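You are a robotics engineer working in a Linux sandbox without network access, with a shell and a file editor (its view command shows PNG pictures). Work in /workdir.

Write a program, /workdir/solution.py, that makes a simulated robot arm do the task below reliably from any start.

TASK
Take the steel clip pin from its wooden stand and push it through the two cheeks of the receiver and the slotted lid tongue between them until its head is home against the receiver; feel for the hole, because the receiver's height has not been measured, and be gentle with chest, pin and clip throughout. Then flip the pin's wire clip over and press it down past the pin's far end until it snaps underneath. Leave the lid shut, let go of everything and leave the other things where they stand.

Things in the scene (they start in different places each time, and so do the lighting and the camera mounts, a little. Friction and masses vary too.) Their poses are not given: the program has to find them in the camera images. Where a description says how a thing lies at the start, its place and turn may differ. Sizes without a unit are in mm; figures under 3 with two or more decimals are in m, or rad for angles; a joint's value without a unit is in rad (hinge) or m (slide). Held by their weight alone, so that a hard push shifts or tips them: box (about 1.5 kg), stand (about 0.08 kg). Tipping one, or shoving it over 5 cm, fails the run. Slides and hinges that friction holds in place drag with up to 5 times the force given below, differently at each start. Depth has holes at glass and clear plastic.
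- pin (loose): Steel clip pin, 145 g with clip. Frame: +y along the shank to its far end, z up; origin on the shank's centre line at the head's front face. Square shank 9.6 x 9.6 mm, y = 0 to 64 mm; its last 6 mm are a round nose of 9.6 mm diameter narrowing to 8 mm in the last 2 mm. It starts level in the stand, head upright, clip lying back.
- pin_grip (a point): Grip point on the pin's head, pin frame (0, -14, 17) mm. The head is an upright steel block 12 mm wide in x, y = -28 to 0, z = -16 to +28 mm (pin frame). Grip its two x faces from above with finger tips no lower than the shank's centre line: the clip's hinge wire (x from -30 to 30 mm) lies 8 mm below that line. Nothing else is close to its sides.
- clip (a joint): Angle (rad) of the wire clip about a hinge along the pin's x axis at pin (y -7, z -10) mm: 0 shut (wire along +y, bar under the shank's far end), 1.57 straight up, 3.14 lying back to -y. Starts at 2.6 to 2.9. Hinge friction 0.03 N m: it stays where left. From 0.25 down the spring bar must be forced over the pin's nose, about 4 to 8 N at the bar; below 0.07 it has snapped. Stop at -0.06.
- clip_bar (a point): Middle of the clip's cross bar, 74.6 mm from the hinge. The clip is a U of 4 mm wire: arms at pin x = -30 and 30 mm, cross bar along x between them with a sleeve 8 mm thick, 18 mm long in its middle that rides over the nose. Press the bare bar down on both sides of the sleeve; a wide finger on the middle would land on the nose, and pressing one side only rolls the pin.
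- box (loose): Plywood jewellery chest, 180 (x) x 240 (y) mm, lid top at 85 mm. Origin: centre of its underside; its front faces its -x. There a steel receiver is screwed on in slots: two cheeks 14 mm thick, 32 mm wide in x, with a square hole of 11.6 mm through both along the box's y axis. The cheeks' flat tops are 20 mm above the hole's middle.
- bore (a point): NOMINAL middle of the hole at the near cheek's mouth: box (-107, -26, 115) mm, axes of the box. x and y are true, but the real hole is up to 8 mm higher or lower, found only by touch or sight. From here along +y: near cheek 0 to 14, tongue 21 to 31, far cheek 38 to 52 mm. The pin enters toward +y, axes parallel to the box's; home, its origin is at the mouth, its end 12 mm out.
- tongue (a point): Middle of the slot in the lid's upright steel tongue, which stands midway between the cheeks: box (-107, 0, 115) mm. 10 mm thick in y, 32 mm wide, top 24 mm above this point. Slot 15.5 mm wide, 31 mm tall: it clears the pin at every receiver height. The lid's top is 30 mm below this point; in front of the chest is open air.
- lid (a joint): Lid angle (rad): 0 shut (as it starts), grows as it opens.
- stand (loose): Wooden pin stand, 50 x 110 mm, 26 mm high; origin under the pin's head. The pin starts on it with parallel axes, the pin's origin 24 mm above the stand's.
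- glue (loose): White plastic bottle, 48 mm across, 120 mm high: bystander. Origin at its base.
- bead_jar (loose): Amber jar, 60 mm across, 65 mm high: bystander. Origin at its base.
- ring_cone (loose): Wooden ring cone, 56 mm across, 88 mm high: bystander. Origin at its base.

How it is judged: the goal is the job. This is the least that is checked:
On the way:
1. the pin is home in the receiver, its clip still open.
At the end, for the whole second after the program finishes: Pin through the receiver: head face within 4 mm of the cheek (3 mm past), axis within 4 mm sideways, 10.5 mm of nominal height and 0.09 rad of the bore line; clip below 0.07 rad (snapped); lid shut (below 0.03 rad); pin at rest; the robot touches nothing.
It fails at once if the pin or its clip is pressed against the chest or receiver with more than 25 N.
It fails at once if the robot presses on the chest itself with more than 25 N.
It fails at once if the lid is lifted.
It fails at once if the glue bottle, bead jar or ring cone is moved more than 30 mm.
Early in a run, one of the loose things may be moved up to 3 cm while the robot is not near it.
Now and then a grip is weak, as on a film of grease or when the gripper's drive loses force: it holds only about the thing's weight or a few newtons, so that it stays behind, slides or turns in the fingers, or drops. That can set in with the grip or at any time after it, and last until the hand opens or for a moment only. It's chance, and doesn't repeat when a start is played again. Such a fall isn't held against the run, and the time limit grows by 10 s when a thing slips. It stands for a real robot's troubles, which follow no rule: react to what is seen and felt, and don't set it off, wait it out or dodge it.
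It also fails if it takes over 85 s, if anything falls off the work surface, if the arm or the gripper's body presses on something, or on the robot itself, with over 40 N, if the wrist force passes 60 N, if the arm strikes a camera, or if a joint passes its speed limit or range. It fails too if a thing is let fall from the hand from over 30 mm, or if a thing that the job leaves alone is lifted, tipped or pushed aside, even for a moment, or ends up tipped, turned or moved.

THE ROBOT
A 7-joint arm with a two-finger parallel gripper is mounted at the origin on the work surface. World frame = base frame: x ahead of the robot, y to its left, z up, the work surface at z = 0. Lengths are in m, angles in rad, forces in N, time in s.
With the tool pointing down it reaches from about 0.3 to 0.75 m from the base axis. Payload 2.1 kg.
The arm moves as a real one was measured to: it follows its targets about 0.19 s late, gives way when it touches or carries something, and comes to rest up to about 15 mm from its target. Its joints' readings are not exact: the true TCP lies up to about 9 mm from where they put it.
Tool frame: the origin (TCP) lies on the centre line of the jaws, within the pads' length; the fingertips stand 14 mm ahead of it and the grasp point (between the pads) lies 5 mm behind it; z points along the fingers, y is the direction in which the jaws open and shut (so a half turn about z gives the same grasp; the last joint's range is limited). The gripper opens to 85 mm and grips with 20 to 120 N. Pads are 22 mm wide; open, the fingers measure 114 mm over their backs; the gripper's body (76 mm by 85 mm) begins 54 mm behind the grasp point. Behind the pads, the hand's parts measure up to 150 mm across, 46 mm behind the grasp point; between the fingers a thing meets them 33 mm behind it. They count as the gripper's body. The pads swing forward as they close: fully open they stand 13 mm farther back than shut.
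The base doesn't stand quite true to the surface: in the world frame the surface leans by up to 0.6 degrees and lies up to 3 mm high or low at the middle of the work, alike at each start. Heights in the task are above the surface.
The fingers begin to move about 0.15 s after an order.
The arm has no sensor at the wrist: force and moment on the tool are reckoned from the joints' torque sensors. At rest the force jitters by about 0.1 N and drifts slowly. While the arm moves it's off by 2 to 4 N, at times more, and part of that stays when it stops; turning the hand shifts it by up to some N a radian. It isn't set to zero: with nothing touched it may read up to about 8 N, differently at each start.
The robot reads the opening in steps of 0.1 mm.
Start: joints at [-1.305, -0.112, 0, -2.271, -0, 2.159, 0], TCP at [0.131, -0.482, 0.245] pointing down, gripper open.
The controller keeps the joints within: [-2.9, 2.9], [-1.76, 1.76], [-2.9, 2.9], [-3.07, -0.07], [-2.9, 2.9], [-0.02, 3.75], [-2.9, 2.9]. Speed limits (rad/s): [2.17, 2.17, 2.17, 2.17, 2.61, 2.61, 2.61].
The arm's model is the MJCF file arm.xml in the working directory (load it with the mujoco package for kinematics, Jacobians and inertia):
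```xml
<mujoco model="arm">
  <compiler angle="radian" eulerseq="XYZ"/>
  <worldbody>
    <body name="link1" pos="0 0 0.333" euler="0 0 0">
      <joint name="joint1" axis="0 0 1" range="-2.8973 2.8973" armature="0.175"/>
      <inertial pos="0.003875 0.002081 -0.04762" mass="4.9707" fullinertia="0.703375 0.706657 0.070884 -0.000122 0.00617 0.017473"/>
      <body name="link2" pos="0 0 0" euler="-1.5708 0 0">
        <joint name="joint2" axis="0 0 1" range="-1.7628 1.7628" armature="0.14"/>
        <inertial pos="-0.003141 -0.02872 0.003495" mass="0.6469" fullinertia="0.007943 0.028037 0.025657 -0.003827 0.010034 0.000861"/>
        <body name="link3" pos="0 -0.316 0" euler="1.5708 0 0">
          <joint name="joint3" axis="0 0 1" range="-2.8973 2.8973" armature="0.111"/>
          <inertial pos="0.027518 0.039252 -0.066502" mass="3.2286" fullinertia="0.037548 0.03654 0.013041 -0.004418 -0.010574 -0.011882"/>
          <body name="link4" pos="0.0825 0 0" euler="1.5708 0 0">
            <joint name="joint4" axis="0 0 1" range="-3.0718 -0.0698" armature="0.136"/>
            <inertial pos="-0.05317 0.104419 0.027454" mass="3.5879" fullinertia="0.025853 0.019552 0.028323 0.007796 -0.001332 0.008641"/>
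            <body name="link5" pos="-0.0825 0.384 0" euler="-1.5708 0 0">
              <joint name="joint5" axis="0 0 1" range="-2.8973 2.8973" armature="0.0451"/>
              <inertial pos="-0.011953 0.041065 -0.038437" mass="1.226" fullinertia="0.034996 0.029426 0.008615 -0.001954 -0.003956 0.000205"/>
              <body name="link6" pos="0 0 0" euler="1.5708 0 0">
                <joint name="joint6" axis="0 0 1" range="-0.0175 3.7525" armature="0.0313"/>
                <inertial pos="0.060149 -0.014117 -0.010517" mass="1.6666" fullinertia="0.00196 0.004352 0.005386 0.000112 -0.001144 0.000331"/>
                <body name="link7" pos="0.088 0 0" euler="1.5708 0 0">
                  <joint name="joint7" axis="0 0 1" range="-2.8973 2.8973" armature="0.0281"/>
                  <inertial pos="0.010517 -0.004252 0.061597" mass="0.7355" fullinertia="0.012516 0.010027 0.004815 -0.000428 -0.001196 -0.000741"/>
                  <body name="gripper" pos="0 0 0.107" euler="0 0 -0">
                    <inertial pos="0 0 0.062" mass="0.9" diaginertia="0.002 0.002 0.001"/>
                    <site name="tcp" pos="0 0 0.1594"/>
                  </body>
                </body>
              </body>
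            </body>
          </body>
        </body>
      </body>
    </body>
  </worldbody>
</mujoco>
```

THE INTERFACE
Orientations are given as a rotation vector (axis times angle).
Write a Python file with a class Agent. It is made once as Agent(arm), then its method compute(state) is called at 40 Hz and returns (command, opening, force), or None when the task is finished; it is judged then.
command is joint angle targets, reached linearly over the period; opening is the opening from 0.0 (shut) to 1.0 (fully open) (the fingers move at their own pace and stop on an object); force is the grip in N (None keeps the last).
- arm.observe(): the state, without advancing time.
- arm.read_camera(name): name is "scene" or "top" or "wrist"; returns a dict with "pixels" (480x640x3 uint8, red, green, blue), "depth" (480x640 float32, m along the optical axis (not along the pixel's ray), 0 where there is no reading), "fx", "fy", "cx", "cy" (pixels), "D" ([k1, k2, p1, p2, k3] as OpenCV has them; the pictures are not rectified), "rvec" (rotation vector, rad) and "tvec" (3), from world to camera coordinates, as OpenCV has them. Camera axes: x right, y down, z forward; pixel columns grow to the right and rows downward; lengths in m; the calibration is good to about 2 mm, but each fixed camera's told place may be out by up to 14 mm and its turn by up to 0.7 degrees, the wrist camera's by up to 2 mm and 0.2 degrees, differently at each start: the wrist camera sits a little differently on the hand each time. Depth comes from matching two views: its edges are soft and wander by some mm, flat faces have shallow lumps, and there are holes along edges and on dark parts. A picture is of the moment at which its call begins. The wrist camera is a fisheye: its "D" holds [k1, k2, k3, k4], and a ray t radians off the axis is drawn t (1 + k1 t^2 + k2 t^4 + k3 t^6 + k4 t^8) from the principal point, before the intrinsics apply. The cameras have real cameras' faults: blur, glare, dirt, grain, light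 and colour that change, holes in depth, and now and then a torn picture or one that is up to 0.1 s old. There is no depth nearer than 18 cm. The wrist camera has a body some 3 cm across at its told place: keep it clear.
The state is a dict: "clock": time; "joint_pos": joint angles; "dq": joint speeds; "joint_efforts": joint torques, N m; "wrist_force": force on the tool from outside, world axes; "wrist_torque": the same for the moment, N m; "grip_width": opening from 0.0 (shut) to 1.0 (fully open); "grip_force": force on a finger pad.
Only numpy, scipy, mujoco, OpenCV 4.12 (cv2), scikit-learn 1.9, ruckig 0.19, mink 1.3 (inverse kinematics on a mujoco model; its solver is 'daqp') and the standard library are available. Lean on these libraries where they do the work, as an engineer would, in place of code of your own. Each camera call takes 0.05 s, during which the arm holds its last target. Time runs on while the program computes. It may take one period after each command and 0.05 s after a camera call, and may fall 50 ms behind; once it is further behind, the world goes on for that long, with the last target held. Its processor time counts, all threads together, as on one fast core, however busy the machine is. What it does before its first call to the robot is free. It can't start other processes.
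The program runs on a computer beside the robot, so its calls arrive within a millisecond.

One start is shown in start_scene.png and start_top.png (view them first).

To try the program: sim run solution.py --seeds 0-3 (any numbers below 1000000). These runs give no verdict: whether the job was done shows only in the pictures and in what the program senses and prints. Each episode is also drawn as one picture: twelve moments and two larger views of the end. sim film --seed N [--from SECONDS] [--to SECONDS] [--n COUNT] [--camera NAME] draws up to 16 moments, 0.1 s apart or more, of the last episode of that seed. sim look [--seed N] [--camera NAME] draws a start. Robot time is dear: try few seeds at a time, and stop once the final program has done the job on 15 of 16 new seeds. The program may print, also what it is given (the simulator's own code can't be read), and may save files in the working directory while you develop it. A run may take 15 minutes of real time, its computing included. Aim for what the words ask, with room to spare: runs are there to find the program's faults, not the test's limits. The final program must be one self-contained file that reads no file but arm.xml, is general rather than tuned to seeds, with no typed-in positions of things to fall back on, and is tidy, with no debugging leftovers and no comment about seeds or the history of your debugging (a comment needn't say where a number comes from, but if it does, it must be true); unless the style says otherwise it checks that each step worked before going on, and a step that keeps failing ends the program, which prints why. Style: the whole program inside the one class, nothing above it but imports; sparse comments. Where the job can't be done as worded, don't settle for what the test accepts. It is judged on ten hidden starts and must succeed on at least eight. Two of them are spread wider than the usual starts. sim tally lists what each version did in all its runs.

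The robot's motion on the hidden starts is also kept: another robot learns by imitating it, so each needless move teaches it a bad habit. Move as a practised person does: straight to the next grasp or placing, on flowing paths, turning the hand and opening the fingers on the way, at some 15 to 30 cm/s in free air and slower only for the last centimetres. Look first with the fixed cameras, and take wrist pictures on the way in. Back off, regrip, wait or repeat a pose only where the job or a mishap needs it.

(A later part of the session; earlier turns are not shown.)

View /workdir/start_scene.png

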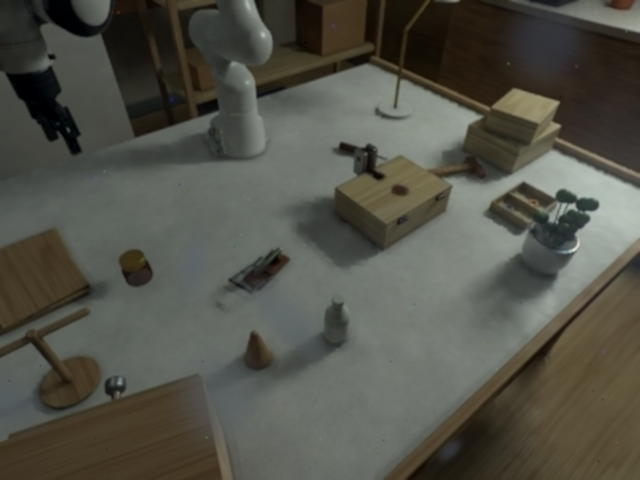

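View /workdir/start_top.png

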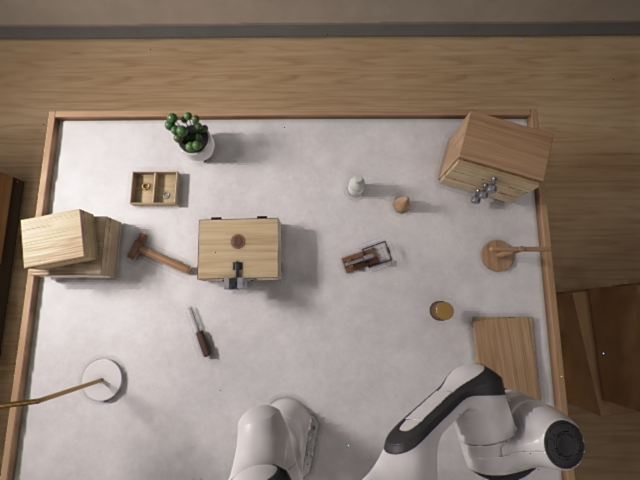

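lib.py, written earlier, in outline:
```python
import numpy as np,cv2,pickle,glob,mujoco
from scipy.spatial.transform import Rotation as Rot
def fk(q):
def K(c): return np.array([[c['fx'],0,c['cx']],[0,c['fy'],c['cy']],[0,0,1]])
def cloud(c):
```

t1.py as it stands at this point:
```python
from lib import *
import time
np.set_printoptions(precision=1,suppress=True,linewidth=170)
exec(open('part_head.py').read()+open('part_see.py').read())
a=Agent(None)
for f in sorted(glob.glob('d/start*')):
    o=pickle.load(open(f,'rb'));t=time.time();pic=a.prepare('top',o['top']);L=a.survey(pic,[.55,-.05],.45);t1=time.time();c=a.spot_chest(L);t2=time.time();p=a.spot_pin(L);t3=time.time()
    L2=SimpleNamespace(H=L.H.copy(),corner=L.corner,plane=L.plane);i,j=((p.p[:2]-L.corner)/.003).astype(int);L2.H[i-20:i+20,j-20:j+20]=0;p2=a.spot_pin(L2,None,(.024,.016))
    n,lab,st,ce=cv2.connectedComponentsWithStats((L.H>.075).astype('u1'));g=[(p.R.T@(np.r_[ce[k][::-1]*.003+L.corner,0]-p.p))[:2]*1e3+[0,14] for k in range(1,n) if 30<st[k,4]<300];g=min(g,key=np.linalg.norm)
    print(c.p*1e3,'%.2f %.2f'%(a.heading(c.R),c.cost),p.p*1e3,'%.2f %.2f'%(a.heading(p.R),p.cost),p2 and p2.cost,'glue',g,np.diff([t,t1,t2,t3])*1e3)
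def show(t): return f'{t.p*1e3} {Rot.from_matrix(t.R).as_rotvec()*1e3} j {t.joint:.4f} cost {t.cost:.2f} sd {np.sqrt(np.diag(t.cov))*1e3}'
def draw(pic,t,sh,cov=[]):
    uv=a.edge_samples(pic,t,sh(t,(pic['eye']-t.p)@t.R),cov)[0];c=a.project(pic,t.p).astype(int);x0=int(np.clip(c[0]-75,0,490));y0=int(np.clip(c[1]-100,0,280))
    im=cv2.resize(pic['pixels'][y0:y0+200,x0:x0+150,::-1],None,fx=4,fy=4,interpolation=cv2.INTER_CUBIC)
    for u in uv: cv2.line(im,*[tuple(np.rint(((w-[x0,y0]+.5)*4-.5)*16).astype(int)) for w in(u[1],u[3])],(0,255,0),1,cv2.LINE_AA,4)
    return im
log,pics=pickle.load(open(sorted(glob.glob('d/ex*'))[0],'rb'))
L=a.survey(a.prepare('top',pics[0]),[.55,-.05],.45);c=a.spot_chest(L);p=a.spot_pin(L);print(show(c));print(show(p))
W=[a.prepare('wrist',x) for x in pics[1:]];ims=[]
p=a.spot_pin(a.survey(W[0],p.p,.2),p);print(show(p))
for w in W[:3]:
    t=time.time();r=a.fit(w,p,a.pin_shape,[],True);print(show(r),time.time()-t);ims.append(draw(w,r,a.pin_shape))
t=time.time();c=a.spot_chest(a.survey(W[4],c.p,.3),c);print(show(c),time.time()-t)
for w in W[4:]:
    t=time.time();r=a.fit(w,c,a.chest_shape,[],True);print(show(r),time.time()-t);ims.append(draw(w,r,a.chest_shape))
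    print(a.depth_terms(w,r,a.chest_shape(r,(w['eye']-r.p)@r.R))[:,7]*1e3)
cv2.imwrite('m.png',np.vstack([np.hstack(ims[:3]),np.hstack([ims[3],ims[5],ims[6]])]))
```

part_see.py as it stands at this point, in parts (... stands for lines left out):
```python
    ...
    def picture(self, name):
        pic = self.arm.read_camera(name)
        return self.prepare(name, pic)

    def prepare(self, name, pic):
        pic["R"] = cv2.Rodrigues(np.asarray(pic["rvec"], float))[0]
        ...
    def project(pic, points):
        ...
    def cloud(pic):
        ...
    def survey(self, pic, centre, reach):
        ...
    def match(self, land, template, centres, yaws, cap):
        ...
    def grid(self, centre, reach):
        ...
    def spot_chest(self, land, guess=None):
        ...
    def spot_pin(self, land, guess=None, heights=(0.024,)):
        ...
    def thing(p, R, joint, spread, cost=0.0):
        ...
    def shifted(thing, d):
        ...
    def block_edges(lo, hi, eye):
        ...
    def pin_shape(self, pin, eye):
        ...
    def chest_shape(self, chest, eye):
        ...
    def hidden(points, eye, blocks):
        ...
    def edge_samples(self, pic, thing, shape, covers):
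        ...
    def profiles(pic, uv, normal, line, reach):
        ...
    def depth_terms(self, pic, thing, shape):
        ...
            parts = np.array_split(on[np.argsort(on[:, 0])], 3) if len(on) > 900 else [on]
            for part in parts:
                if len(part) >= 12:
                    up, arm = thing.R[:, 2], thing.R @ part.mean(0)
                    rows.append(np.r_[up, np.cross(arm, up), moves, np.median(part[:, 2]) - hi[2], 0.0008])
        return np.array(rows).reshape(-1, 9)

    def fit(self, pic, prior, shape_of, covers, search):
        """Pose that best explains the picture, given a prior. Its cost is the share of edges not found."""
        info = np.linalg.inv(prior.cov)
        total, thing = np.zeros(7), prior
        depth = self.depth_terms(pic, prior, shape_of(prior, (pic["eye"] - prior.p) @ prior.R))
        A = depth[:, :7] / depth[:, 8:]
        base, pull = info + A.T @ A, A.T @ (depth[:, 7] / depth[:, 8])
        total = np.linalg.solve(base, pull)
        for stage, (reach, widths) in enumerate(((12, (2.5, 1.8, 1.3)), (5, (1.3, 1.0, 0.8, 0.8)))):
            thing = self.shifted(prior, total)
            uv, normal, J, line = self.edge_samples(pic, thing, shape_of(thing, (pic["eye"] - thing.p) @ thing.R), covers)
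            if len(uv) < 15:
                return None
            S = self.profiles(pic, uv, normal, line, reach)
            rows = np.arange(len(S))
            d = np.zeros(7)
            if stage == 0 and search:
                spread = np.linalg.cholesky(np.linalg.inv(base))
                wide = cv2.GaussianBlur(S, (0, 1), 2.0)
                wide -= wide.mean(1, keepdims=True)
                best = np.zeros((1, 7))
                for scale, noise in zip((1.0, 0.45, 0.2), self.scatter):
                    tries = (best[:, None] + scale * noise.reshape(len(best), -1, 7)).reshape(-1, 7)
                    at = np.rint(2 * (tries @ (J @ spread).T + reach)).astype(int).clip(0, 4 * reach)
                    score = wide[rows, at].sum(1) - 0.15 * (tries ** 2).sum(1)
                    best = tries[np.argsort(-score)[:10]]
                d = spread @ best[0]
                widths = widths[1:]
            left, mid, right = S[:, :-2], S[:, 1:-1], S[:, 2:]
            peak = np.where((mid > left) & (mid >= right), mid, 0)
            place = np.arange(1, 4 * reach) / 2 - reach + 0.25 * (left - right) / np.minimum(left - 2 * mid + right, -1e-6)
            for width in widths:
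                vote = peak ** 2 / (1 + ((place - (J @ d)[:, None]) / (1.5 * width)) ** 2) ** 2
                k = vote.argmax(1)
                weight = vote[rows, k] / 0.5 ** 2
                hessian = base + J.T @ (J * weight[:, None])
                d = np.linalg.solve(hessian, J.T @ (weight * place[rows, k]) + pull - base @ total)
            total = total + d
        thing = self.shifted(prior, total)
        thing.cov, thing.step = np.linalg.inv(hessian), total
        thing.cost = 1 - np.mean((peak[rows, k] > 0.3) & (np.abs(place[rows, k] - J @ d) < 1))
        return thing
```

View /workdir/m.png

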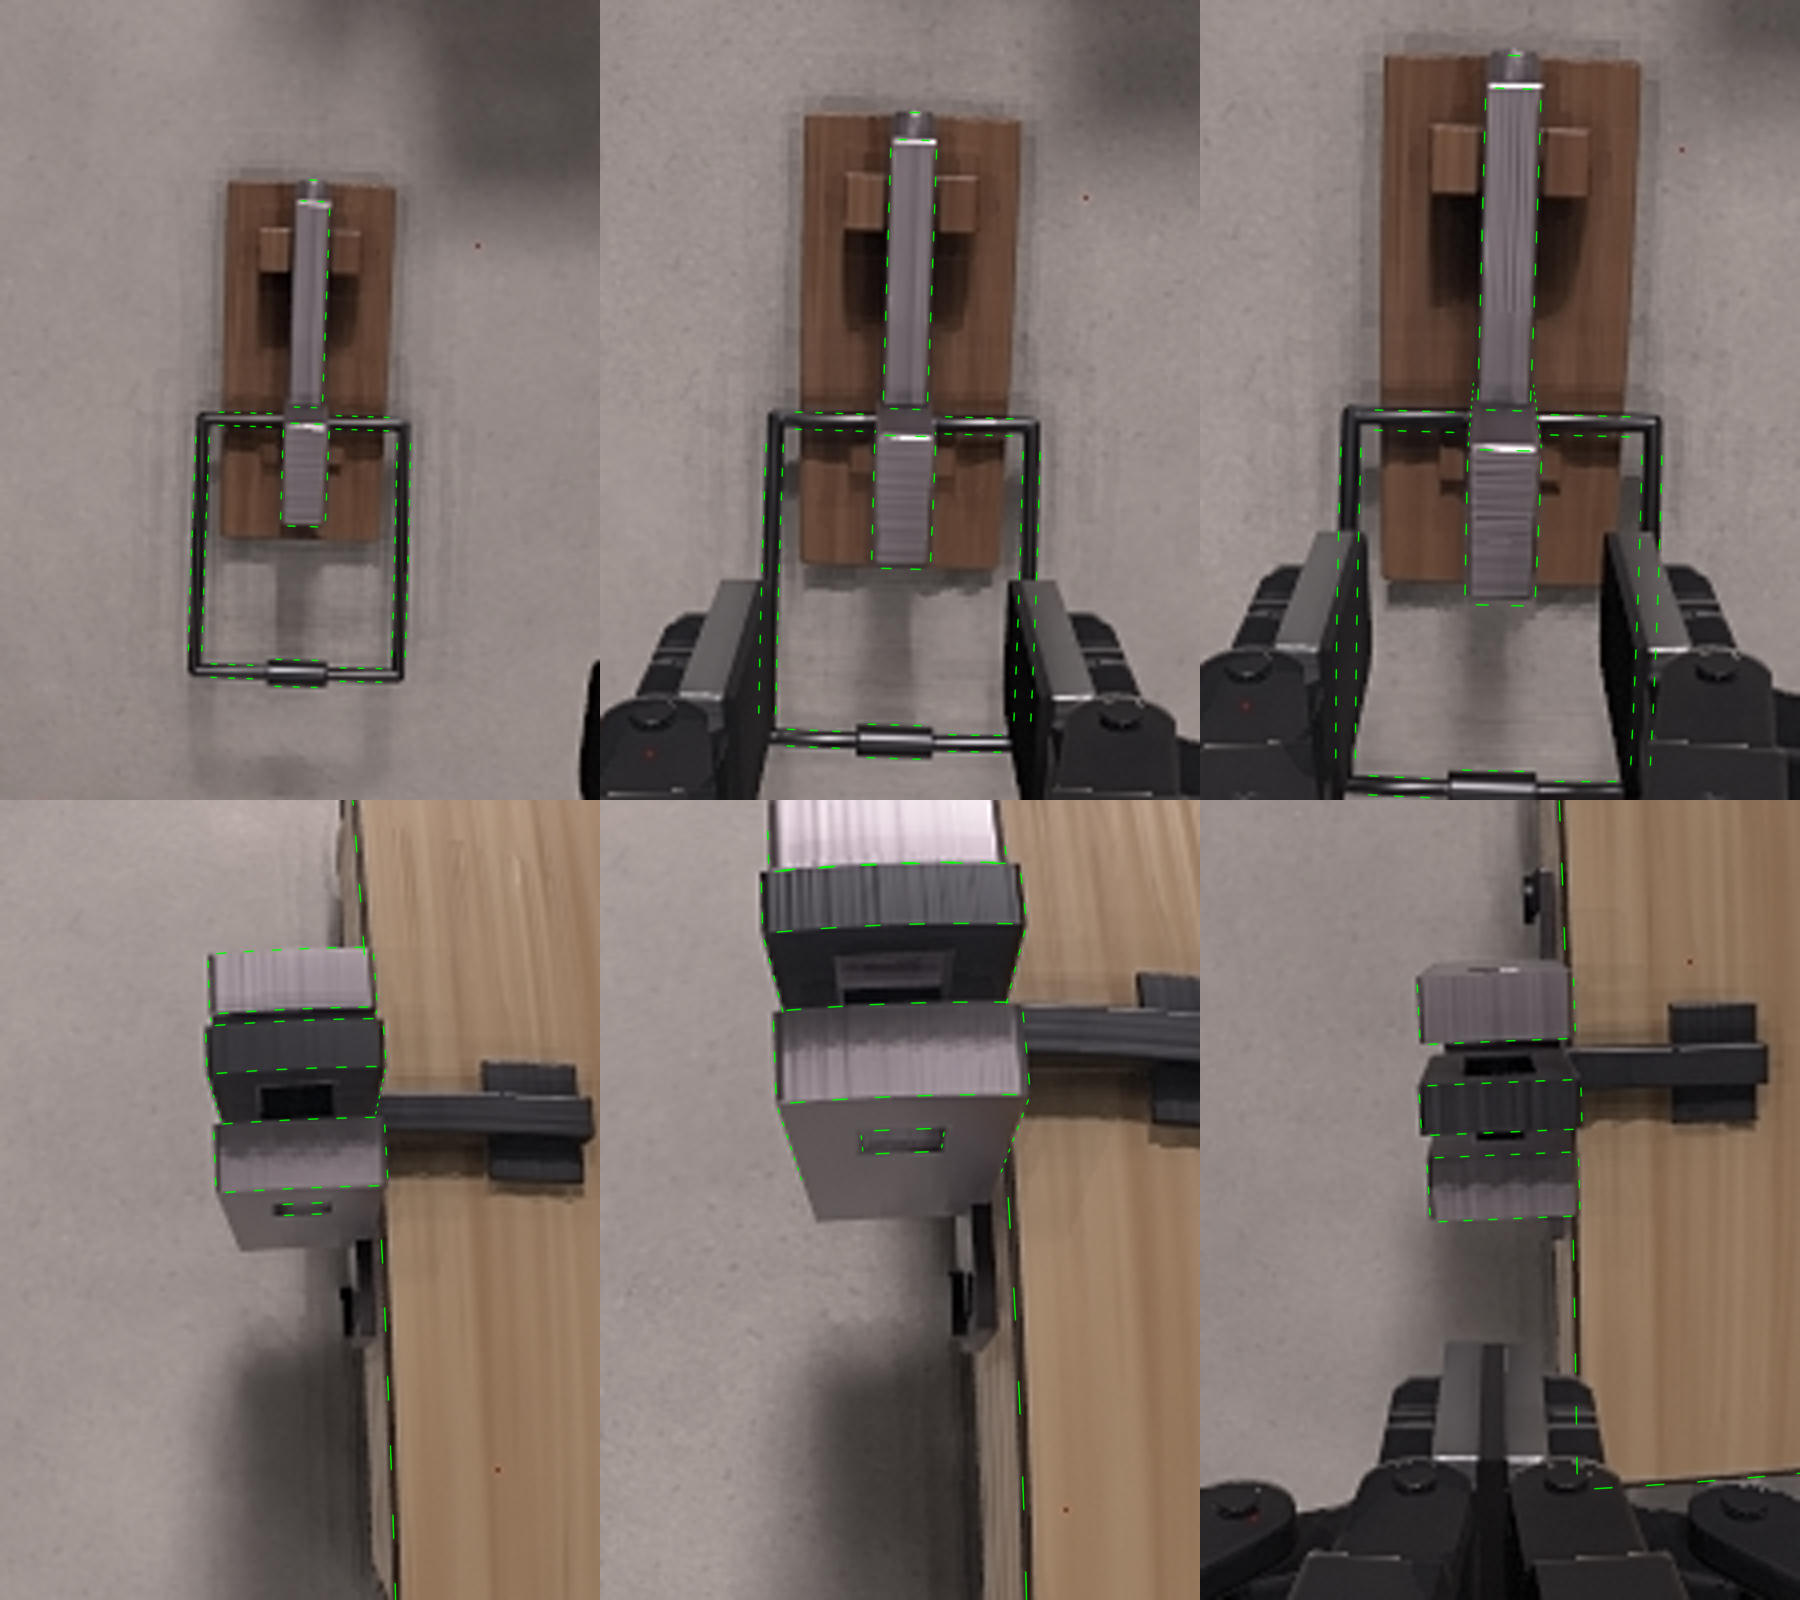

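```bash
cd /workdir; cat > part_head.py <<'E'
from collections import deque
from types import SimpleNamespace

import cv2
import mujoco
import numpy as np
from scipy.spatial.transform import Rotation


class Agent:
    """Pins the chest shut and snaps the pin's clip over its end."""

    DT = 0.025
    CELL = 0.003
    STROKE = 0.085
    BORE = np.array([-0.107, -0.026, 0.115])
    HINGE = np.array([0, -0.007, -0.010])
    GRASP = np.array([0, -0.015, 0.017])
    LENGTH = 0.064
    PIN_WEIGHT = 1.42
    # Tool axes in the pin's frame: fingers down, jaws along x, camera over the shank.
    DOWN = np.array([[0.0, -1, 0], [-1, 0, 0], [0, 0, -1]])
    # The arm's own impedance and friction, fitted to its logged motion.
    JOINT_K = np.diag([40.0, 30, 50, 25, 35, 25, 10])
    JOINT_D = np.diag([5.0, 7, 5.3, 5.3, 3.1, 2.1, 1.15])
    FLANGE_K = np.diag([400.0] * 3 + [15.0] * 3)
    FLANGE_D = np.diag([37.0] * 3 + [2.0] * 3)
    FRICTION = np.array([0.75, 1.0, 0.57, 0.78, 0.7, 0.77, 0.35])
    SMOOTH = np.convolve(np.ones(11) / 11, np.ones(5) / 5)

    def __init__(self, arm):
        self.model = mujoco.MjModel.from_xml_path("arm.xml")
        self.data = mujoco.MjData(self.model)
        self.arm = arm
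        self.rays = {}
        self.scatter = np.random.default_rng(0).normal(size=(3, 1000, 7))
        self.state = None
        self.forces = deque(maxlen=10)
        self.trim = np.zeros(7)
        self.gap = self.STROKE
        self.touching = False
        self.pin = self.chest = self.held = None
        self.wanted, self.chores, self.last_look = (), deque(), -1.0
        self.task = self.job()

    def compute(self, state):
        if self.state is None:
            self.state = state
            self.rest_at(state["joint_pos"])
            self.sent = deque([state["joint_pos"]] * 7, maxlen=7)
        before = self.state["clock"]
        if self.wanted:
            self.state = state
            pic = self.picture("wrist")
            self.chores.extend((chore, pic) for chore in self.wanted)
            self.wanted, state = (), self.arm.observe()
        self.state = state
        self.ticks = int(np.clip(round((state["clock"] - before) / self.DT), 1, 4))
        self.p, self.R = self.kinematics(state["joint_pos"])[:2]
        self.forces.append(np.array(state["wrist_force"]))
        if self.chores:
            chore, pic = self.chores.popleft()
            chore(pic)
        try:
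            next(self.task)
        except StopIteration:
            return None
        except RuntimeError as reason:
            print(f"Stopped: {reason}")
            return None
        return self.command(), self.gap / self.STROKE, 70.0

    # ---- geometry ----

    @staticmethod
    def turn(yaw):
        return cv2.Rodrigues(np.array([0, 0, float(yaw)]))[0]

    @staticmethod
    def pitch(angle):
        return cv2.Rodrigues(np.array([float(angle), 0, 0]))[0]

    @staticmethod
    def heading(R):
        return np.arctan2(R[1, 0], R[0, 0])

    @staticmethod
    def rotvec(R):
        return Rotation.from_matrix(R).as_rotvec()

    @staticmethod
    def placed(thing, p, R):
        """A thing given in the frame (p, R), in that frame's parent."""
        T = np.eye(7)
        T[:3, :3] = T[3:6, 3:6] = R
        return SimpleNamespace(p=p + R @ thing.p, R=R @ thing.R, joint=thing.joint, cov=T @ thing.cov @ T.T, cost=thing.cost)

    def bar(self, angle):
        return self.HINGE + 0.0746 * np.array([0, np.cos(angle), np.sin(angle)])

    @staticmethod
    def fingertip(gap):
        """How far the fingertips stand ahead of the TCP at this opening."""
        return 0.014 - 0.013 * (0.25 * gap / 0.085 + 0.75 * (gap / 0.085) ** 2)

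    def hole(self):
        return self.chest.p + self.chest.R[:, 2] * self.chest.joint

    def pin_in_hole(self):
        """The pin's origin and axes in the frame of the hole's mouth."""
        pin = self.placed(self.held, self.p, self.R) if self.held else self.pin
        return (pin.p - self.hole()) @ self.chest.R, self.chest.R.T @ pin.R

    def holding_at(self, p, R):
        """Tool pose that puts the held pin at this pose."""
        tool = R @ self.held.R.T
        return p - tool @ self.held.p, tool

    def width(self):
        return self.state["grip_width"] * self.STROKE

    def force(self, samples=3):
        return np.mean(list(self.forces)[-samples:], 0)

    # ---- the arm ----

    def kinematics(self, q):
        self.data.qpos[:] = q
        mujoco.mj_kinematics(self.model, self.data)
        mujoco.mj_comPos(self.model, self.data)
        J = np.zeros((6, 7))
        mujoco.mj_jacSite(self.model, self.data, J[:3], J[3:], 0)
        return self.data.site_xpos[0].copy(), self.data.site_xmat[0].reshape(3, 3).copy(), J

    def solve(self, p, R, q):
        q = q.copy()
        for _ in range(3):
            here, axes, J = self.kinematics(q)
            J[:, 2] = 0
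            error = np.r_[p - here, self.rotvec(R @ axes.T)]
            q += J.T @ np.linalg.solve(J @ J.T + 1e-5 * np.eye(6), error)
        return np.clip(q, self.model.jnt_range[:, 0] + 0.06, self.model.jnt_range[:, 1] - 0.06)

    def rest_at(self, q):
        self.path = deque([np.array(q)] * len(self.SMOOTH), maxlen=len(self.SMOOTH))
        self.aim = self.kinematics(q)[:2]

    def command(self):
        """Joint targets that make the compliant, sticky, late arm follow the smoothed aim."""
        start, end = self.path[-1], self.solve(*self.aim, self.path[-1])
        for k in range(self.ticks):
            self.path.append(start + (end - start) * (k + 1) / self.ticks)
            self.sent.append(self.SMOOTH @ np.array(self.path))
        r, q = self.sent, self.state["joint_pos"]
        speed, accel = (r[-1] - r[-3]) / (2 * self.DT), (r[-1] - 2 * r[-2] + r[-3]) / self.DT ** 2
        error = 0.7 * r[-6] + 0.3 * r[-5] - q
        coming = error + 0.06 * ((r[-5] - r[-6]) / self.DT - self.state["dq"])
        J = self.kinematics(r[-2])[2]
        F, M = np.zeros((6, 7)), np.zeros((7, 7))
        mujoco.mj_jacBody(self.model, self.data, F[:3], F[3:], self.model.nbody - 1)
        mujoco.mj_makeM(self.model, self.data)
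        mujoco.mj_fullM(self.model, self.data, M)
        K = self.JOINT_K + F.T @ self.FLANGE_K @ F
        D = self.JOINT_D + F.T @ self.FLANGE_D @ F
        if not self.touching:
            self.trim += 3 * self.DT * K @ np.clip(error, -0.004, 0.004)
            self.trim = np.clip(self.trim, -0.8 * self.FRICTION, 0.8 * self.FRICTION)
        torque = D @ speed + M @ np.clip(accel, -6, 6) + self.trim
        torque += 0.85 * self.FRICTION * np.clip(speed / 0.004 + coming / 0.002, -1, 1)
        if self.held:
            torque += J[2] * self.PIN_WEIGHT
        lead = speed * self.DT if self.wanted else 0
        return r[-2] + lead + np.clip(coming, -0.03, 0.03) + np.linalg.solve(K, torque)

    def advance(self, p, R, speed):
        """One step of the aim towards a pose; returns the way left."""
        here, axes = self.aim
        swing = self.rotvec(R @ axes.T)
        way = max(np.linalg.norm(p - here), np.linalg.norm(swing) * max(speed, 0.06) / 1.1)
        share = min(1.0, speed * self.DT * self.ticks / (way + 1e-9))
        self.aim = here + share * (p - here), cv2.Rodrigues(share * swing)[0] @ axes
        return way * (1 - share)

    def go(self, goal, speed, within=0.0, look=(), every=0.3, stop=None):
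        """Head for a goal that may change on the way. False if it had to stop."""
        while True:
            left = self.advance(*goal(), speed)
            self.look(look, every)
            yield
            if stop and stop():
                return False
            if left <= within:
                return True

    def settle(self, goal, tolerance, patience, look=()):
        until = self.state["clock"] + patience
        while np.linalg.norm(goal()[0] - self.p) > tolerance and self.state["clock"] < until:
            self.advance(*goal(), 0.04)
            self.look(look, 0.3)
            yield

    def halt(self):
        self.rest_at(self.state["joint_pos"])
        self.sent.extend([self.state["joint_pos"]] * 7)

    def look(self, chores, every):
        if chores and not self.chores and self.state["clock"] - self.last_look >= every:
            self.wanted, self.last_look = chores, self.state["clock"]

    def look_now(self, *chores):
        while self.chores or self.wanted:
            yield
        self.look(chores, 0)
        while self.chores or self.wanted:
            yield

    def fingers(self, gap):
        self.gap = gap
        start, widths = self.state["clock"], deque(maxlen=4)
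        while self.state["clock"] < start + 1.5:
            yield
            widths.append(self.width())
            if self.state["clock"] > start + 0.3 and np.ptp(widths) < 0.00025:
                return

E
python - <<'E'
s=open('part_see.py').read()
s=s.replace('''        pic = self.arm.read_camera(name)
        return self.prepare(name, pic)

    def prepare(self, name, pic):
''','''        return self.prepare(name, self.arm.read_camera(name), self.state)

    def prepare(self, name, pic, state):
        p, R, J = self.kinematics(state["joint_pos"])
        pic["hand"], pic["twist"], pic["gap"] = (p, R), J @ state["dq"], state["grip_width"] * self.STROKE
''')
s+='''
    def covers(self, pic, other=None, shape_of=None):
        """What can stand in the camera's way: the hand, and the other thing."""
        y, z = pic["gap"] / 2, self.fingertip(pic["gap"])
        side = np.array([[[-0.0125, y - 0.001, z - 0.04], [0.0125, y + 0.0095, z + 0.001]],
                         [[-0.016, y, z - 0.06], [0.016, y + 0.022, z - 0.014]],
                         [[-0.021, y - 0.001, -0.09], [0.021, 0.07, z - 0.042]]])
        blocks = list(side) + list(np.sort(side * [1, -1, 1], 1)) + [np.array([[-0.039, -0.045, -0.15], [0.039, 0.045, -0.066]])]
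        covers = [(*pic["hand"], blocks)]
        if other is not None:
            covers.append((other.p, other.R, shape_of(other, np.ones(3)).blocks))
        return covers

    def track(self, pic, thing, shape_of, covers):
        """Kalman update of a resting thing. The picture may be late, and the joints have play."""
        travel = np.linalg.norm(pic["hand"][0] - getattr(thing, "seen_from", pic["hand"][0]))
        drift = min(travel, 0.2) * np.array([0.025, 0.025, 0.012, 0.03, 0.03, 0.06, 0])
        P = thing.cov + np.diag(drift ** 2 + np.square([3e-4, 3e-4, 2e-4, 1e-3, 1e-3, 2e-3, 0]))
        v, w = pic["twist"][:3], pic["twist"][3:]
        late = 0.035 * np.r_[v + np.cross(w, thing.p - pic["hand"][0]), w, 0]
        prior = self.shifted(thing, np.zeros(7))
        prior.cov = P + np.outer(late, late) + 1e-10 * np.eye(7)
        seen = self.fit(pic, prior, shape_of, covers)
        if seen is None or seen.cost > 0.45:
            return None
        gain = P @ np.linalg.inv(prior.cov)
        new = self.shifted(thing, gain @ seen.step)
        new.cov, new.cost = P - gain @ P + gain @ seen.cov @ gain.T, seen.cost
        new.seen_from = pic["hand"][0]
        return new

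    def see_pin(self, pic):
        covers = self.covers(pic, self.chest, self.chest_shape)
        seen = self.track(pic, self.pin, self.pin_shape, covers)
        self.pin_seen = seen is not None
        self.pin = seen or self.pin

    def see_chest(self, pic):
        pin = self.placed(self.held, *pic["hand"]) if self.held else self.pin
        seen = self.track(pic, self.chest, self.chest_shape, self.covers(pic, pin, self.pin_shape))
        self.chest_seen = seen is not None
        self.chest = seen or self.chest

    def find_pin(self, pic):
        land = self.survey(pic, self.pin.p, 0.2)
        seen = land and self.spot_pin(land, self.pin, self.pin_heights)
        if seen:
            self.pin = seen

    def find_chest(self, pic):
        land = self.survey(pic, self.chest.p + [0.06, -0.05, 0], 0.25)
        seen = land and self.spot_chest(land, self.chest)
        if seen:
            self.chest = seen

    def see_held(self, pic):
        """Follow the pin between the fingers, where it can only slide and turn about the jaws' axis."""
        p, R = pic["hand"]
        swing = np.r_[np.cross([0, 1, 0], self.held.p), 0, 1, 0, 0]
        prior = self.shifted(self.held, np.zeros(7))
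        prior.cov = self.held.cov + np.diag(np.square([0.002, 2e-4, 0.002, 1e-3, 0, 2e-3, 0.01])) + np.outer(swing, swing) * 0.08 ** 2
        seen = self.fit(pic, self.placed(prior, p, R), self.pin_shape, self.covers(pic, self.chest, self.chest_shape))
        if seen is None or seen.cost > 0.45:
            self.held_misses += 1
            return
        self.held_misses = 0
        seen = self.placed(seen, -p @ R, R.T)
        step = np.r_[seen.p - self.held.p, self.rotvec(seen.R @ self.held.R.T), seen.joint - self.held.joint]
        both = np.linalg.inv(self.held.cov + seen.cov + np.diag(np.square([3e-4, 3e-4, 3e-4, 2e-3, 4e-3, 2e-3, 0.01])))
        self.dbg = (seen, step @ both @ step)
        if step @ both @ step > 16:
            self.held = seen
        else:
            self.held = self.shifted(self.held, self.held.cov @ both @ step)

'''
s=s.replace("def fit(self, pic, prior, shape_of, covers, search):","def fit(self, pic, prior, shape_of, covers):").replace("if stage == 0 and search:","if stage == 0:").replace("                widths = widths[1:]\n","").replace("(12, (2.5, 1.8, 1.3))","(14, (1.8, 1.3))")
open('part_see.py','w').write(s)
E
cat > part_job.py <<'E'
    # ---- the job ----

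    def job(self):
        yield from self.first_look()
        yield from self.approach()
        yield from self.grasp()
        yield from self.carry()
        yield from self.insert()
        yield from self.flip()
        yield from self.snap()

    def first_look(self):
        for _ in range(4):
            land = self.survey(self.picture("top"), [0.55, -0.05], 0.45)
            self.chest, self.pin = land and self.spot_chest(land), land and self.spot_pin(land)
            self.pin_heights = (0.024,)
            self.state = self.arm.observe()
            yield
            if self.chest and self.pin:
                return
        raise RuntimeError("the top camera does not show both the chest and the pin")

    def over_pin(self, height):
        return self.pin.p + self.pin.R @ (self.GRASP + [0, 0, height]), self.pin.R @ self.DOWN

    def approach(self):
        self.gap = 0.026
        yield from self.go(lambda: self.over_pin(0.125), 0.28, within=0.01)
        self.look((self.find_pin, self.see_pin), 0)
        yield from self.go(lambda: self.over_pin(0.11), 0.1)
        yield from self.go(lambda: self.over_pin(0.036), 0.13, look=(self.see_pin,), every=0.25)

    def grasp(self):
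        yield from self.go(lambda: self.over_pin(0), 0.06, look=(self.see_pin,), every=0.3)
        yield from self.settle(lambda: self.over_pin(0), 0.001, 1.0)
        self.touching = True
        yield from self.fingers(0)
        self.pin.cov = self.pin.cov + np.diag(np.square([0.001, 0.001, 0, 0.004, 0.004, 0.015, 0]))
        yield from self.look_now(self.see_pin)
        self.held = self.placed(self.pin, -self.p @ self.R, self.R.T)
        self.held_misses = 0

    def before_hole(self, distance, height=0.0):
        return self.holding_at(self.hole() + self.chest.R @ [0, -self.LENGTH - distance, height], self.chest.R)

    def carry(self):
        p, R = self.aim
        self.touching = False
        yield from self.go(lambda: (p + [0, 0, 0.02], R), 0.1)
        yield from self.go(lambda: (np.r_[p[:2], 0.155], R), 0.2, look=(self.see_held,))
        yield from self.go(lambda: self.before_hole(0.085, 0.055), 0.24, look=(self.see_held,), every=0.4)
        yield from self.go(lambda: self.before_hole(0.065, 0.04), 0.12)
        self.look((self.find_chest, self.see_chest, self.see_held), 0)
        yield from self.go(lambda: self.before_hole(0.03, 0.003), 0.1, look=(self.see_chest, self.see_held))
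        yield from self.go(lambda: self.before_hole(0.008), 0.035, look=(self.see_chest, self.see_held), every=0.25)

    def insert(self):
        depth, nudge = -0.008, np.zeros(3)
        rest = None
        stuck = 0
        while True:
            at, axes = self.pin_in_hole()
            reached = at[1] + self.LENGTH
            if reached < -0.003 or rest is None:
                rest = self.force(8)
            self.touching = reached > -0.002
            push = (self.force() - rest) @ self.chest.R
            speed = 0.014 if depth < 0.008 or depth > self.LENGTH - 0.004 else 0.035
            step = self.DT * self.ticks
            depth += step * speed * np.clip((3.5 + push[1]) / 2, -1, 1)
            if reached > 0.003:
                nudge += step * 0.002 * (push - np.clip(push, -1.2, 1.2)) * [1, 0, 1]
            self.aim = self.holding_at(self.hole() + self.chest.R @ (nudge + [0, depth - self.LENGTH, 0]), self.chest.R)
            self.look((self.see_chest, self.see_held), 0.45)
            stuck = stuck + step if push[1] < -2.5 else 0
            if stuck > 0.1 and reached > self.LENGTH - 0.003 or stuck > 1 or depth > self.LENGTH + 0.008:
                break
            yield
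        if reached < self.LENGTH - 0.003:
            raise RuntimeError("blocked")
        self.halt()
        yield from self.fingers(0.028)
        self.pin, self.held = self.placed(self.held, self.p, self.R), None
        self.pin.cov = self.pin.cov + np.diag(np.square([0.001, 0.001, 0.001, 0.03, 0.02, 0.02, 0.03]))
        self.touching = False

    def at_clip(self, point, lean, gap):
        """Tool pose with the fingertips' leading edge at a point of the seated pin's frame."""
        tilt = self.pitch(lean)
        return (self.hole() + self.chest.R @ (point + tilt @ [0, -0.011, self.fingertip(gap)]),
                self.chest.R @ tilt @ self.DOWN)

    def behind_bar(self, angle, clear=0.0):
        lean = np.interp(angle, (1.2, 2.5), (0, 0.65))
        overlap = np.interp(angle, (0.85, 1.5, 2.4, 2.9), (0.007, 0.009, 0.012, 0.016))
        return self.at_clip(self.bar(angle) + self.pitch(lean) @ [0, -0.002 - clear, -overlap], lean, self.gap)

    def on_bar(self, angle, clear=0.0):
        ahead = np.interp(angle, (0.3, 0.85), (0.014, 0.007))
        return self.at_clip(self.bar(angle) + [0, ahead, 0.002 + clear], 0, self.gap)

    def flip(self):
        bar = self.bar(self.pin.joint)
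        top = max(bar[2] + 0.014, 0.03)
        yield from self.go(lambda: self.at_clip([0, -0.008, top], 0, self.gap), 0.12)
        yield from self.go(lambda: self.at_clip([0, bar[1] - 0.012, top + 0.004], 0.45, self.gap), 0.18,
                           look=(self.see_pin, self.see_chest))
        angle = self.pin.joint + 0.06
        yield from self.go(lambda: self.at_clip([0, bar[1] - 0.024, bar[2] + 0.006], 0.65, self.gap), 0.12)
        yield from self.go(lambda: self.behind_bar(angle, 0.004), 0.08)
        self.touching = True
        while angle > 0.85:
            angle -= self.DT * self.ticks * (0.55 if angle > self.pin.joint - 0.25 else 1.1)
            self.advance(*self.behind_bar(max(angle, 0.85)), 0.2)
            yield
        self.pin.joint = 0.85

    def snap(self):
        angle = self.pin.joint
        self.gap = 0.038
        yield from self.go(lambda: self.at_clip(self.bar(angle) + [0, -0.005, 0.012], 0, self.gap), 0.08)
        yield from self.go(lambda: self.on_bar(angle, 0.008), 0.06)
        yield from self.go(lambda: self.on_bar(angle), 0.06)
        rest = self.force(8)
        start = self.state["clock"]
        while True:
            press = (self.force(2) - rest) @ self.chest.R[:, 2]
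            angle -= self.DT * self.ticks * (0.8 if angle > 0.36 else 0.2)
            self.advance(*self.on_bar(angle), 0.1)
            if press > 12 or (self.p - self.on_bar(-0.01)[0]) @ self.chest.R[:, 2] < 0 or angle < -0.25:
                break
            yield
        self.halt()
        self.touching = False
        p, R = self.aim
        yield from self.go(lambda: (p + [0, 0, 0.06], R), 0.15)
        yield from self.settle(lambda: (p + [0, 0, 0.06], R), 0.002, 1.0)
        self.pin.joint = 0.0
        self.pin.cov = self.pin.cov + np.diag(np.square([0.001, 0.002, 0.001, 0.02, 0.02, 0.02, 0.12]))
        yield from self.look_now(self.see_chest, self.see_pin)
E
cat > devtail.py <<'E'

import pickle,time,sys
Base=Agent
class Agent(Base):
    def __init__(s,arm):
        super().__init__(arm);s.log=[];s.pics=[];s.ev=[];s.ph=None;np.set_printoptions(precision=1,suppress=True,linewidth=200)
    def picture(s,name):
        pic=super().picture(name);s.pics.append((name,{k:pic[k] for k in('pixels','depth','fx','fy','cx','cy','D','rvec','tvec')},s.state));pic['n']=len(s.pics)-1;return pic
    def fit(s,pic,prior,shape_of,covers):
        r=super().fit(pic,prior,shape_of,covers);s.ev.append((pic['n'],shape_of.__name__,prior,covers,r,s.held,s.ph));return r
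    def phase(s):
        g=s.task;n=[]
        while g is not None: n.append(g.gi_code.co_name);g=g.gi_yieldfrom
        return '/'.join(x for x in n[1:] if x not in('go','settle','look_now','fingers'))
    def compute(s,st):
        t=time.process_time()
        try: r=super().compute(st)
        except Exception:
            import traceback;traceback.print_exc(file=sys.stdout);r=None
        ph=s.phase()
        if ph!=s.ph: s.ph=ph;s.phs=getattr(s,'phs','')+f" {ph}@{st['clock']:.1f}"
        rel=s.pin_in_hole() if s.chest and s.pin else (np.zeros(3),np.eye(3))
        s.log.append(dict(st=s.state,cmd=r and r[0],ref=.7*s.sent[-6]+.3*s.sent[-5],ph=ph,rel=rel,cpu=time.process_time()-t,held=s.held,chest=s.chest,pin=s.pin))
        if r is None:
            n=f'd/r_{time.time_ns()%10**11}.pkl';pickle.dump((s.log,s.pics,s.ev),open(n,'wb'));print(n,s.phs)
            if s.pin and s.chest: print('end: pin',rel[0]*1e3,s.rotvec(rel[1])*1e3,'clip %.3f cost %.2f dz %.1f'%(s.pin.joint,s.pin.cost,s.chest.joint*1e3))
        return r
E
cat > mk.sh <<'E'
cat part_head.py part_see.py part_job.py > solution.py; cat solution.py devtail.py > dev.py
E
cat > an.py <<'E'
from lib import *
import sys,os
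from solution import Agent
np.set_printoptions(precision=1,suppress=True,linewidth=200)
a=Agent(None)
def load(k):
    f=sorted(glob.glob('d/r_*'),key=os.path.getmtime)[-1] if k=='last' else glob.glob(f'd/r_*{k}*')[0]
    return pickle.load(open(f,'rb'))
def draw(pic,t,sh,cov,txt='',z=3):
    c=a.project(pic,t.p).astype(int);x0=int(np.clip(c[0]-60,0,520));y0=int(np.clip(c[1]-110,0,280))
    im=cv2.resize(pic['pixels'][y0:y0+200,x0:x0+120,::-1],None,fx=z,fy=z,interpolation=cv2.INTER_CUBIC)
    for u in a.edge_samples(pic,t,sh(t,(pic['eye']-t.p)@t.R),cov)[0]: cv2.line(im,*[tuple(np.rint(((w-[x0,y0]+.5)*z-.5)*16).astype(int)) for w in(u[1],u[3])],(0,255,0),1,cv2.LINE_AA,4)
    cv2.putText(im,txt,(3,16),0,.55,(0,0,255),2);return im
def sheet(ims,fn,n=6):
    ims=ims+[ims[0]*0]*(-len(ims)%n);cv2.imwrite(fn,np.vstack([np.hstack(ims[i:i+n]) for i in range(0,len(ims),n)]))
if __name__=='__main__':
    log,pics,ev=load(sys.argv[1]);t0=float(sys.argv[2]) if len(sys.argv)>2 else 0;t1=float(sys.argv[3]) if len(sys.argv)>3 else 99
    ims=[]
    for n,sh,prior,cov,r,held,ph in ev:
        name,pic,st=pics[n];pic=a.prepare(name,pic,st)
        if not t0<=st['clock']<=t1: continue
        if r is None: print(n,sh,'none');continue
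        p,R=pic['hand'];x=r
        inh=held is not None and sh=='pin_shape'
        if inh: x=a.placed(r,-(p@R)@a.DOWN.T,a.DOWN@R.T)
        print(f"{n:2d} {st['clock']:5.2f} {ph[:12]:12s} {'held' if inh else sh[:4]} v{np.linalg.norm(pic['twist'][:3])*1e3:4.0f} {x.p*1e3} {a.rotvec(x.R)*1e3} j {x.joint*1e3:.1f} c {r.cost:.2f} sd {np.sqrt(np.diag(x.cov))*1e3}"+(f" hole z {(x.p[2]+x.joint)*1e3:.1f}" if sh[0]=='c' else ''))
        ims.append(draw(pic,r,getattr(a,sh),cov,f"{n} {st['clock']:.1f} {r.cost:.2f}",3))
    if ims: sheet([ims[i] for i in np.unique(np.linspace(0,len(ims)-1,18).round().astype(int))],'m.png')
    L=[l for l in log[:-1] if t0<=l['st']['clock']<=t1];t=np.array([l['st']['clock'] for l in L]);P=np.array([fk(l['st']['joint_pos'])[0] for l in L]);Pr=np.array([fk(l['ref'])[0] for l in L])
    rel=np.array([l['rel'][0] for l in L])*1e3
    plot([('err mm',t,np.clip((P-Pr)*1e3,-8,8)),('F',t,[l['st']['wrist_force'] for l in L]),('speed',t,[np.linalg.norm(a.kinematics(l['st']['joint_pos'])[2][:3]@l['st']['dq']) for l in L]),('rel x z',t,np.clip(rel[:,[0,2]],-4,4)),('tcp-hole',t,np.clip([(p-l['chest'].p)@l['chest'].R*1e3-[0,0,l['chest'].joint*1e3] for p,l in zip(P,L)],-110,110)),('w,grip,cpu',t,[[l['st']['grip_width']*85,l['st']['grip_force'],l['cpu']*1e3] for l in L])],'p.png',h=230)
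E
sh mk.sh; sim run dev.py --seeds 3; python an.py last
```

```text
seed 3: ran (19.64 s, 0.19 s of it while the program computed)
  peaks (forces smoothed over 0.04 s; joint_speed as a share of its limit): {'wrist_N': 6.84, 'joint_speed': 0.65}
  printed:
    d/r_66587608846.pkl  first_look@0.0 approach@0.1 grasp@2.4 carry@3.7 insert@6.5 flip@10.5 snap@14.0 @18.2
    end: pin [ 0.5 -0.  -1.9] [46.2  7.4 -1.3] clip -0.065 cost 0.11 dz -6.7
seed 3 drawn, picture: /workdir/pics/film_18_3.png
1 run
 1  1.50 approach     pin_ v 278 [ 434.  -240.6   22.4] [ -6.2   8.9 -26.7] j 2769.4 c 0.12 sd [ 0.2  0.2  0.5  5.6  5.1  3.7 23.7]
 2  1.77 approach     pin_ v 142 [ 435.4 -240.9   23.5] [ -6.3   8.3 -21.3] j 2782.1 c 0.05 sd [ 0.1  0.2  0.4  5.   4.6  2.2 17.6]
 3  2.02 approach     pin_ v 104 [ 435.9 -240.8   23.6] [ -7.8   6.7 -19.5] j 2787.0 c 0.09 sd [ 0.1  0.2  0.5  4.6  4.1  2.3 16.6]
 4  2.27 approach     pin_ v 126 [ 436.8 -240.3   23.6] [-10.8   7.8 -16.2] j 2790.2 c 0.11 sd [ 0.1  0.2  0.5  4.2  3.6  2.2 15.9]
 5  2.60 grasp        pin_ v  83 [ 437.5 -240.3   23.1] [-13.8   6.4 -16.3] j 2793.3 c 0.12 sd [ 0.1  0.2  0.5  4.   3.2  2.3 15.7]
 6  2.92 grasp        pin_ v  61 [ 437.9 -240.2   22.1] [-17.1   6.2 -15.1] j 2794.7 c 0.24 sd [ 0.1  0.2  0.5  3.6  3.   2.3 15.5]
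 7  3.70 grasp        pin_ v   1 [ 438.  -240.    22.4] [-24.1   4.9 -17.3] j 2796.6 c 0.18 sd [ 0.1  0.2  0.4  4.2  4.8  3.5 15.5]
 8  4.00 carry        held v  52 [  0.1  16.2 -17.4] [ 8.9 -0.3 -1.5] j 2796.5 c 0.16 sd [ 0.1  0.2  0.5  6.1  4.4  2.7 18.4]
 9  4.30 carry        held v 189 [  0.1  16.3 -17.3] [ 6.8  0.3 -2.4] j 2795.8 c 0.15 sd [ 0.1  0.2  0.5  6.1  4.3  2.7 18.4]
10  4.72 carry        held v 195 [  0.1  15.3 -19.5] [10.5  1.2 -2. ] j 2795.1 c 0.08 sd [ 0.1  0.2  0.5  6.2  4.5  2.7 18.4]
11  5.15 carry        ches v 165 [456.2  18.6 115. ] [-4.2  6.9 60.4] j -5.6 c 0.24 sd [0.2 0.5 0.7 4.2 3.  2.9 0.7] hole z 109.4
11  5.15 carry        held v 165 [  0.1  16.4 -16.9] [8.4 1.4 0.1] j 2794.2 c 0.07 sd [ 0.1  0.2  0.5  6.   4.3  2.5 18.4]
12  5.47 carry        ches v  98 [457.4  18.9 115.4] [-6.1  8.1 61. ] j -6.5 c 0.09 sd [0.1 0.2 0.4 2.6 1.9 1.8 0.3] hole z 108.9
12  5.47 carry        held v  98 [  0.1  16.  -16.9] [35.3  1.6  0.4] j 2794.1 c 0.11 sd [ 0.1  0.4  0.9  6.6  4.1  2.5 18.4]
13  5.78 carry        ches v  98 [458.1  19.5 115.5] [-6.9  7.1 60.4] j -6.8 c 0.04 sd [0.1 0.2 0.3 2.  1.5 1.4 0.2] hole z 108.7
13  5.78 carry        held v  98 [ -0.6  11.4 -16.3] [11.9  3.3  0.2] j 2792.4 c 0.74 sd [ 0.2  0.2  1.  45.7  4.8  3.8 18.4]
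14  6.03 carry        ches v  53 [458.7  19.8 115.8] [-6.9  6.5 60.3] j -6.9 c 0.07 sd [0.1 0.1 0.3 1.6 1.3 1.2 0.2] hole z 108.9
14  6.03 carry        held v  53 [ -1.1  12.2 -18. ] [-35.9   3.3   0.6] j 2792.4 c 0.22 sd [ 0.1  0.2  0.8 21.4  4.7  3.  18.4]
15  6.28 carry        ches v  32 [458.9  19.9 115.8] [-6.3  4.8 60.5] j -6.8 c 0.02 sd [0.1 0.1 0.2 1.4 1.2 1.1 0.2] hole z 109.0
15  6.28 carry        held v  32 [ -0.3  15.3 -18.6] [37.4  2.1  1.2] j 2792.5 c 0.12 sd [ 0.1  0.3  0.9  6.7  4.4  2.6 21. ]
16  6.72 insert       ches v  17 [459.4  20.  115.9] [-7.2  3.9 60.2] j -6.8 c 0.09 sd [0.1 0.1 0.2 1.8 1.2 1.1 0.2] hole z 109.0
16  6.72 insert       held v  17 [ -0.1  14.5 -21.2] [16.8  1.2  1.1] j 2792.5 c 0.08 sd [ 0.1  0.4  1.1  6.3  4.2  2.4 23.2]
17  7.17 insert       ches v  17 [459.5  20.  116. ] [-6.   3.5 59.6] j -6.8 c 0.09 sd [0.1 0.1 0.2 1.4 1.2 1.1 0.2] hole z 109.2
17  7.17 insert       held v  17 [ -0.1  14.  -22.4] [18.5  0.7  0.7] j 2792.6 c 0.06 sd [ 0.1  0.5  1.3  6.6  4.2  2.4 23.2]
18  7.65 insert       ches v  14 [459.7  20.  116. ] [-6.2  2.8 59.4] j -6.8 c 0.06 sd [0.1 0.1 0.2 1.2 1.2 1.1 0.1] hole z 109.2
18  7.65 insert       held v  14 [ -0.1  14.2 -22.1] [17.7  0.7  0.1] j 2792.6 c 0.00 sd [ 0.1  0.6  1.5  6.6  4.2  2.4 23.2]
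19  8.12 insert       ches v  24 [459.7  21.3 116.1] [-6.   2.2 54.1] j -6.7 c 0.02 sd [0.1 0.1 0.2 1.2 1.2 1.1 0.1] hole z 109.3
19  8.12 insert       held v  24 [ -0.1  14.2 -22. ] [18.6  0.5  0.1] j 2792.6 c 0.02 sd [ 0.1  0.6  1.5  6.7  4.2  2.5 23.2]
20  8.57 insert       ches v  41 [459.8  21.5 116. ] [-6.4  1.9 51.9] j -6.7 c 0.04 sd [0.1 0.1 0.2 1.2 1.2 1.1 0.1] hole z 109.3
20  8.57 insert       held v  41 [ -0.2  14.  -22.4] [17.7  0.1  0.3] j 2792.6 c 0.04 sd [ 0.1  0.5  1.1  6.5  4.3  2.6 23.2]
21  9.05 insert       ches v  40 [460.2  21.4 116.2] [-6.3  1.4 51. ] j -6.7 c 0.04 sd [0.1 0.1 0.2 1.1 1.2 1.1 0.1] hole z 109.5
21  9.05 insert       held v  40 [ -0.   14.5 -21.2] [17.9  0.   0.7] j 2792.6 c 0.07 sd [ 0.1  0.3  0.8  6.2  4.2  2.7 23.2]
22  9.53 insert       ches v  36 [460.6  21.4 116.5] [-6.1  1.  50.2] j -6.7 c 0.04 sd [0.1 0.1 0.2 1.1 1.2 1.1 0.1] hole z 109.8
22  9.53 insert       held v  36 [ -0.   14.4 -21.5] [16.3 -0.4  1.2] j 2792.6 c 0.09 sd [ 0.1  0.7  1.6  6.5  4.2  2.8 23.2]
23 10.00 insert       ches v   1 [460.9  21.7 116.7] [-6.6  0.6 48.3] j -6.7 c 0.04 sd [0.1 0.1 0.2 1.1 1.1 1.1 0.1] hole z 110.0
23 pin_shape none
24 10.70 flip         pin_ v  37 [460.2  20.5 107.6] [27.  -0.8 40.4] j 2787.3 c 0.00 sd [ 0.1  0.2  0.5  7.3  6.9  4.1 36.2]
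24 10.70 flip         ches v  37 [460.8  21.6 116.8] [-6.7  0.6 47.8] j -6.7 c 0.07 sd [0.1 0.1 0.2 1.1 1.1 1.1 0.1] hole z 110.1
25 11.03 flip         pin_ v 172 [459.2  20.8 107.6] [30.  -2.3 39.1] j 2786.2 c 0.16 sd [ 0.1  0.1  0.5  5.8  4.1  3.2 28.6]
25 11.03 flip         ches v 172 [459.8  21.2 116.3] [-9.7  0.8 46. ] j -6.7 c 0.11 sd [0.1 0.1 0.3 1.7 1.3 1.3 0.1] hole z 109.6
26 18.12 snap         ches v  20 [463.   20.4 118.3] [-6.8  0.6 47.4] j -6.7 c 0.00 sd [0.2 0.3 0.5 3.1 2.4 2.2 0.1] hole z 111.6
26 18.12 snap         pin_ v  20 [463.5  20.4 109.6] [39.3  9.1 46. ] j -65.0 c 0.11 sd [ 0.4  0.4  1.1 16.3 12.5  8.1 12.7]
```

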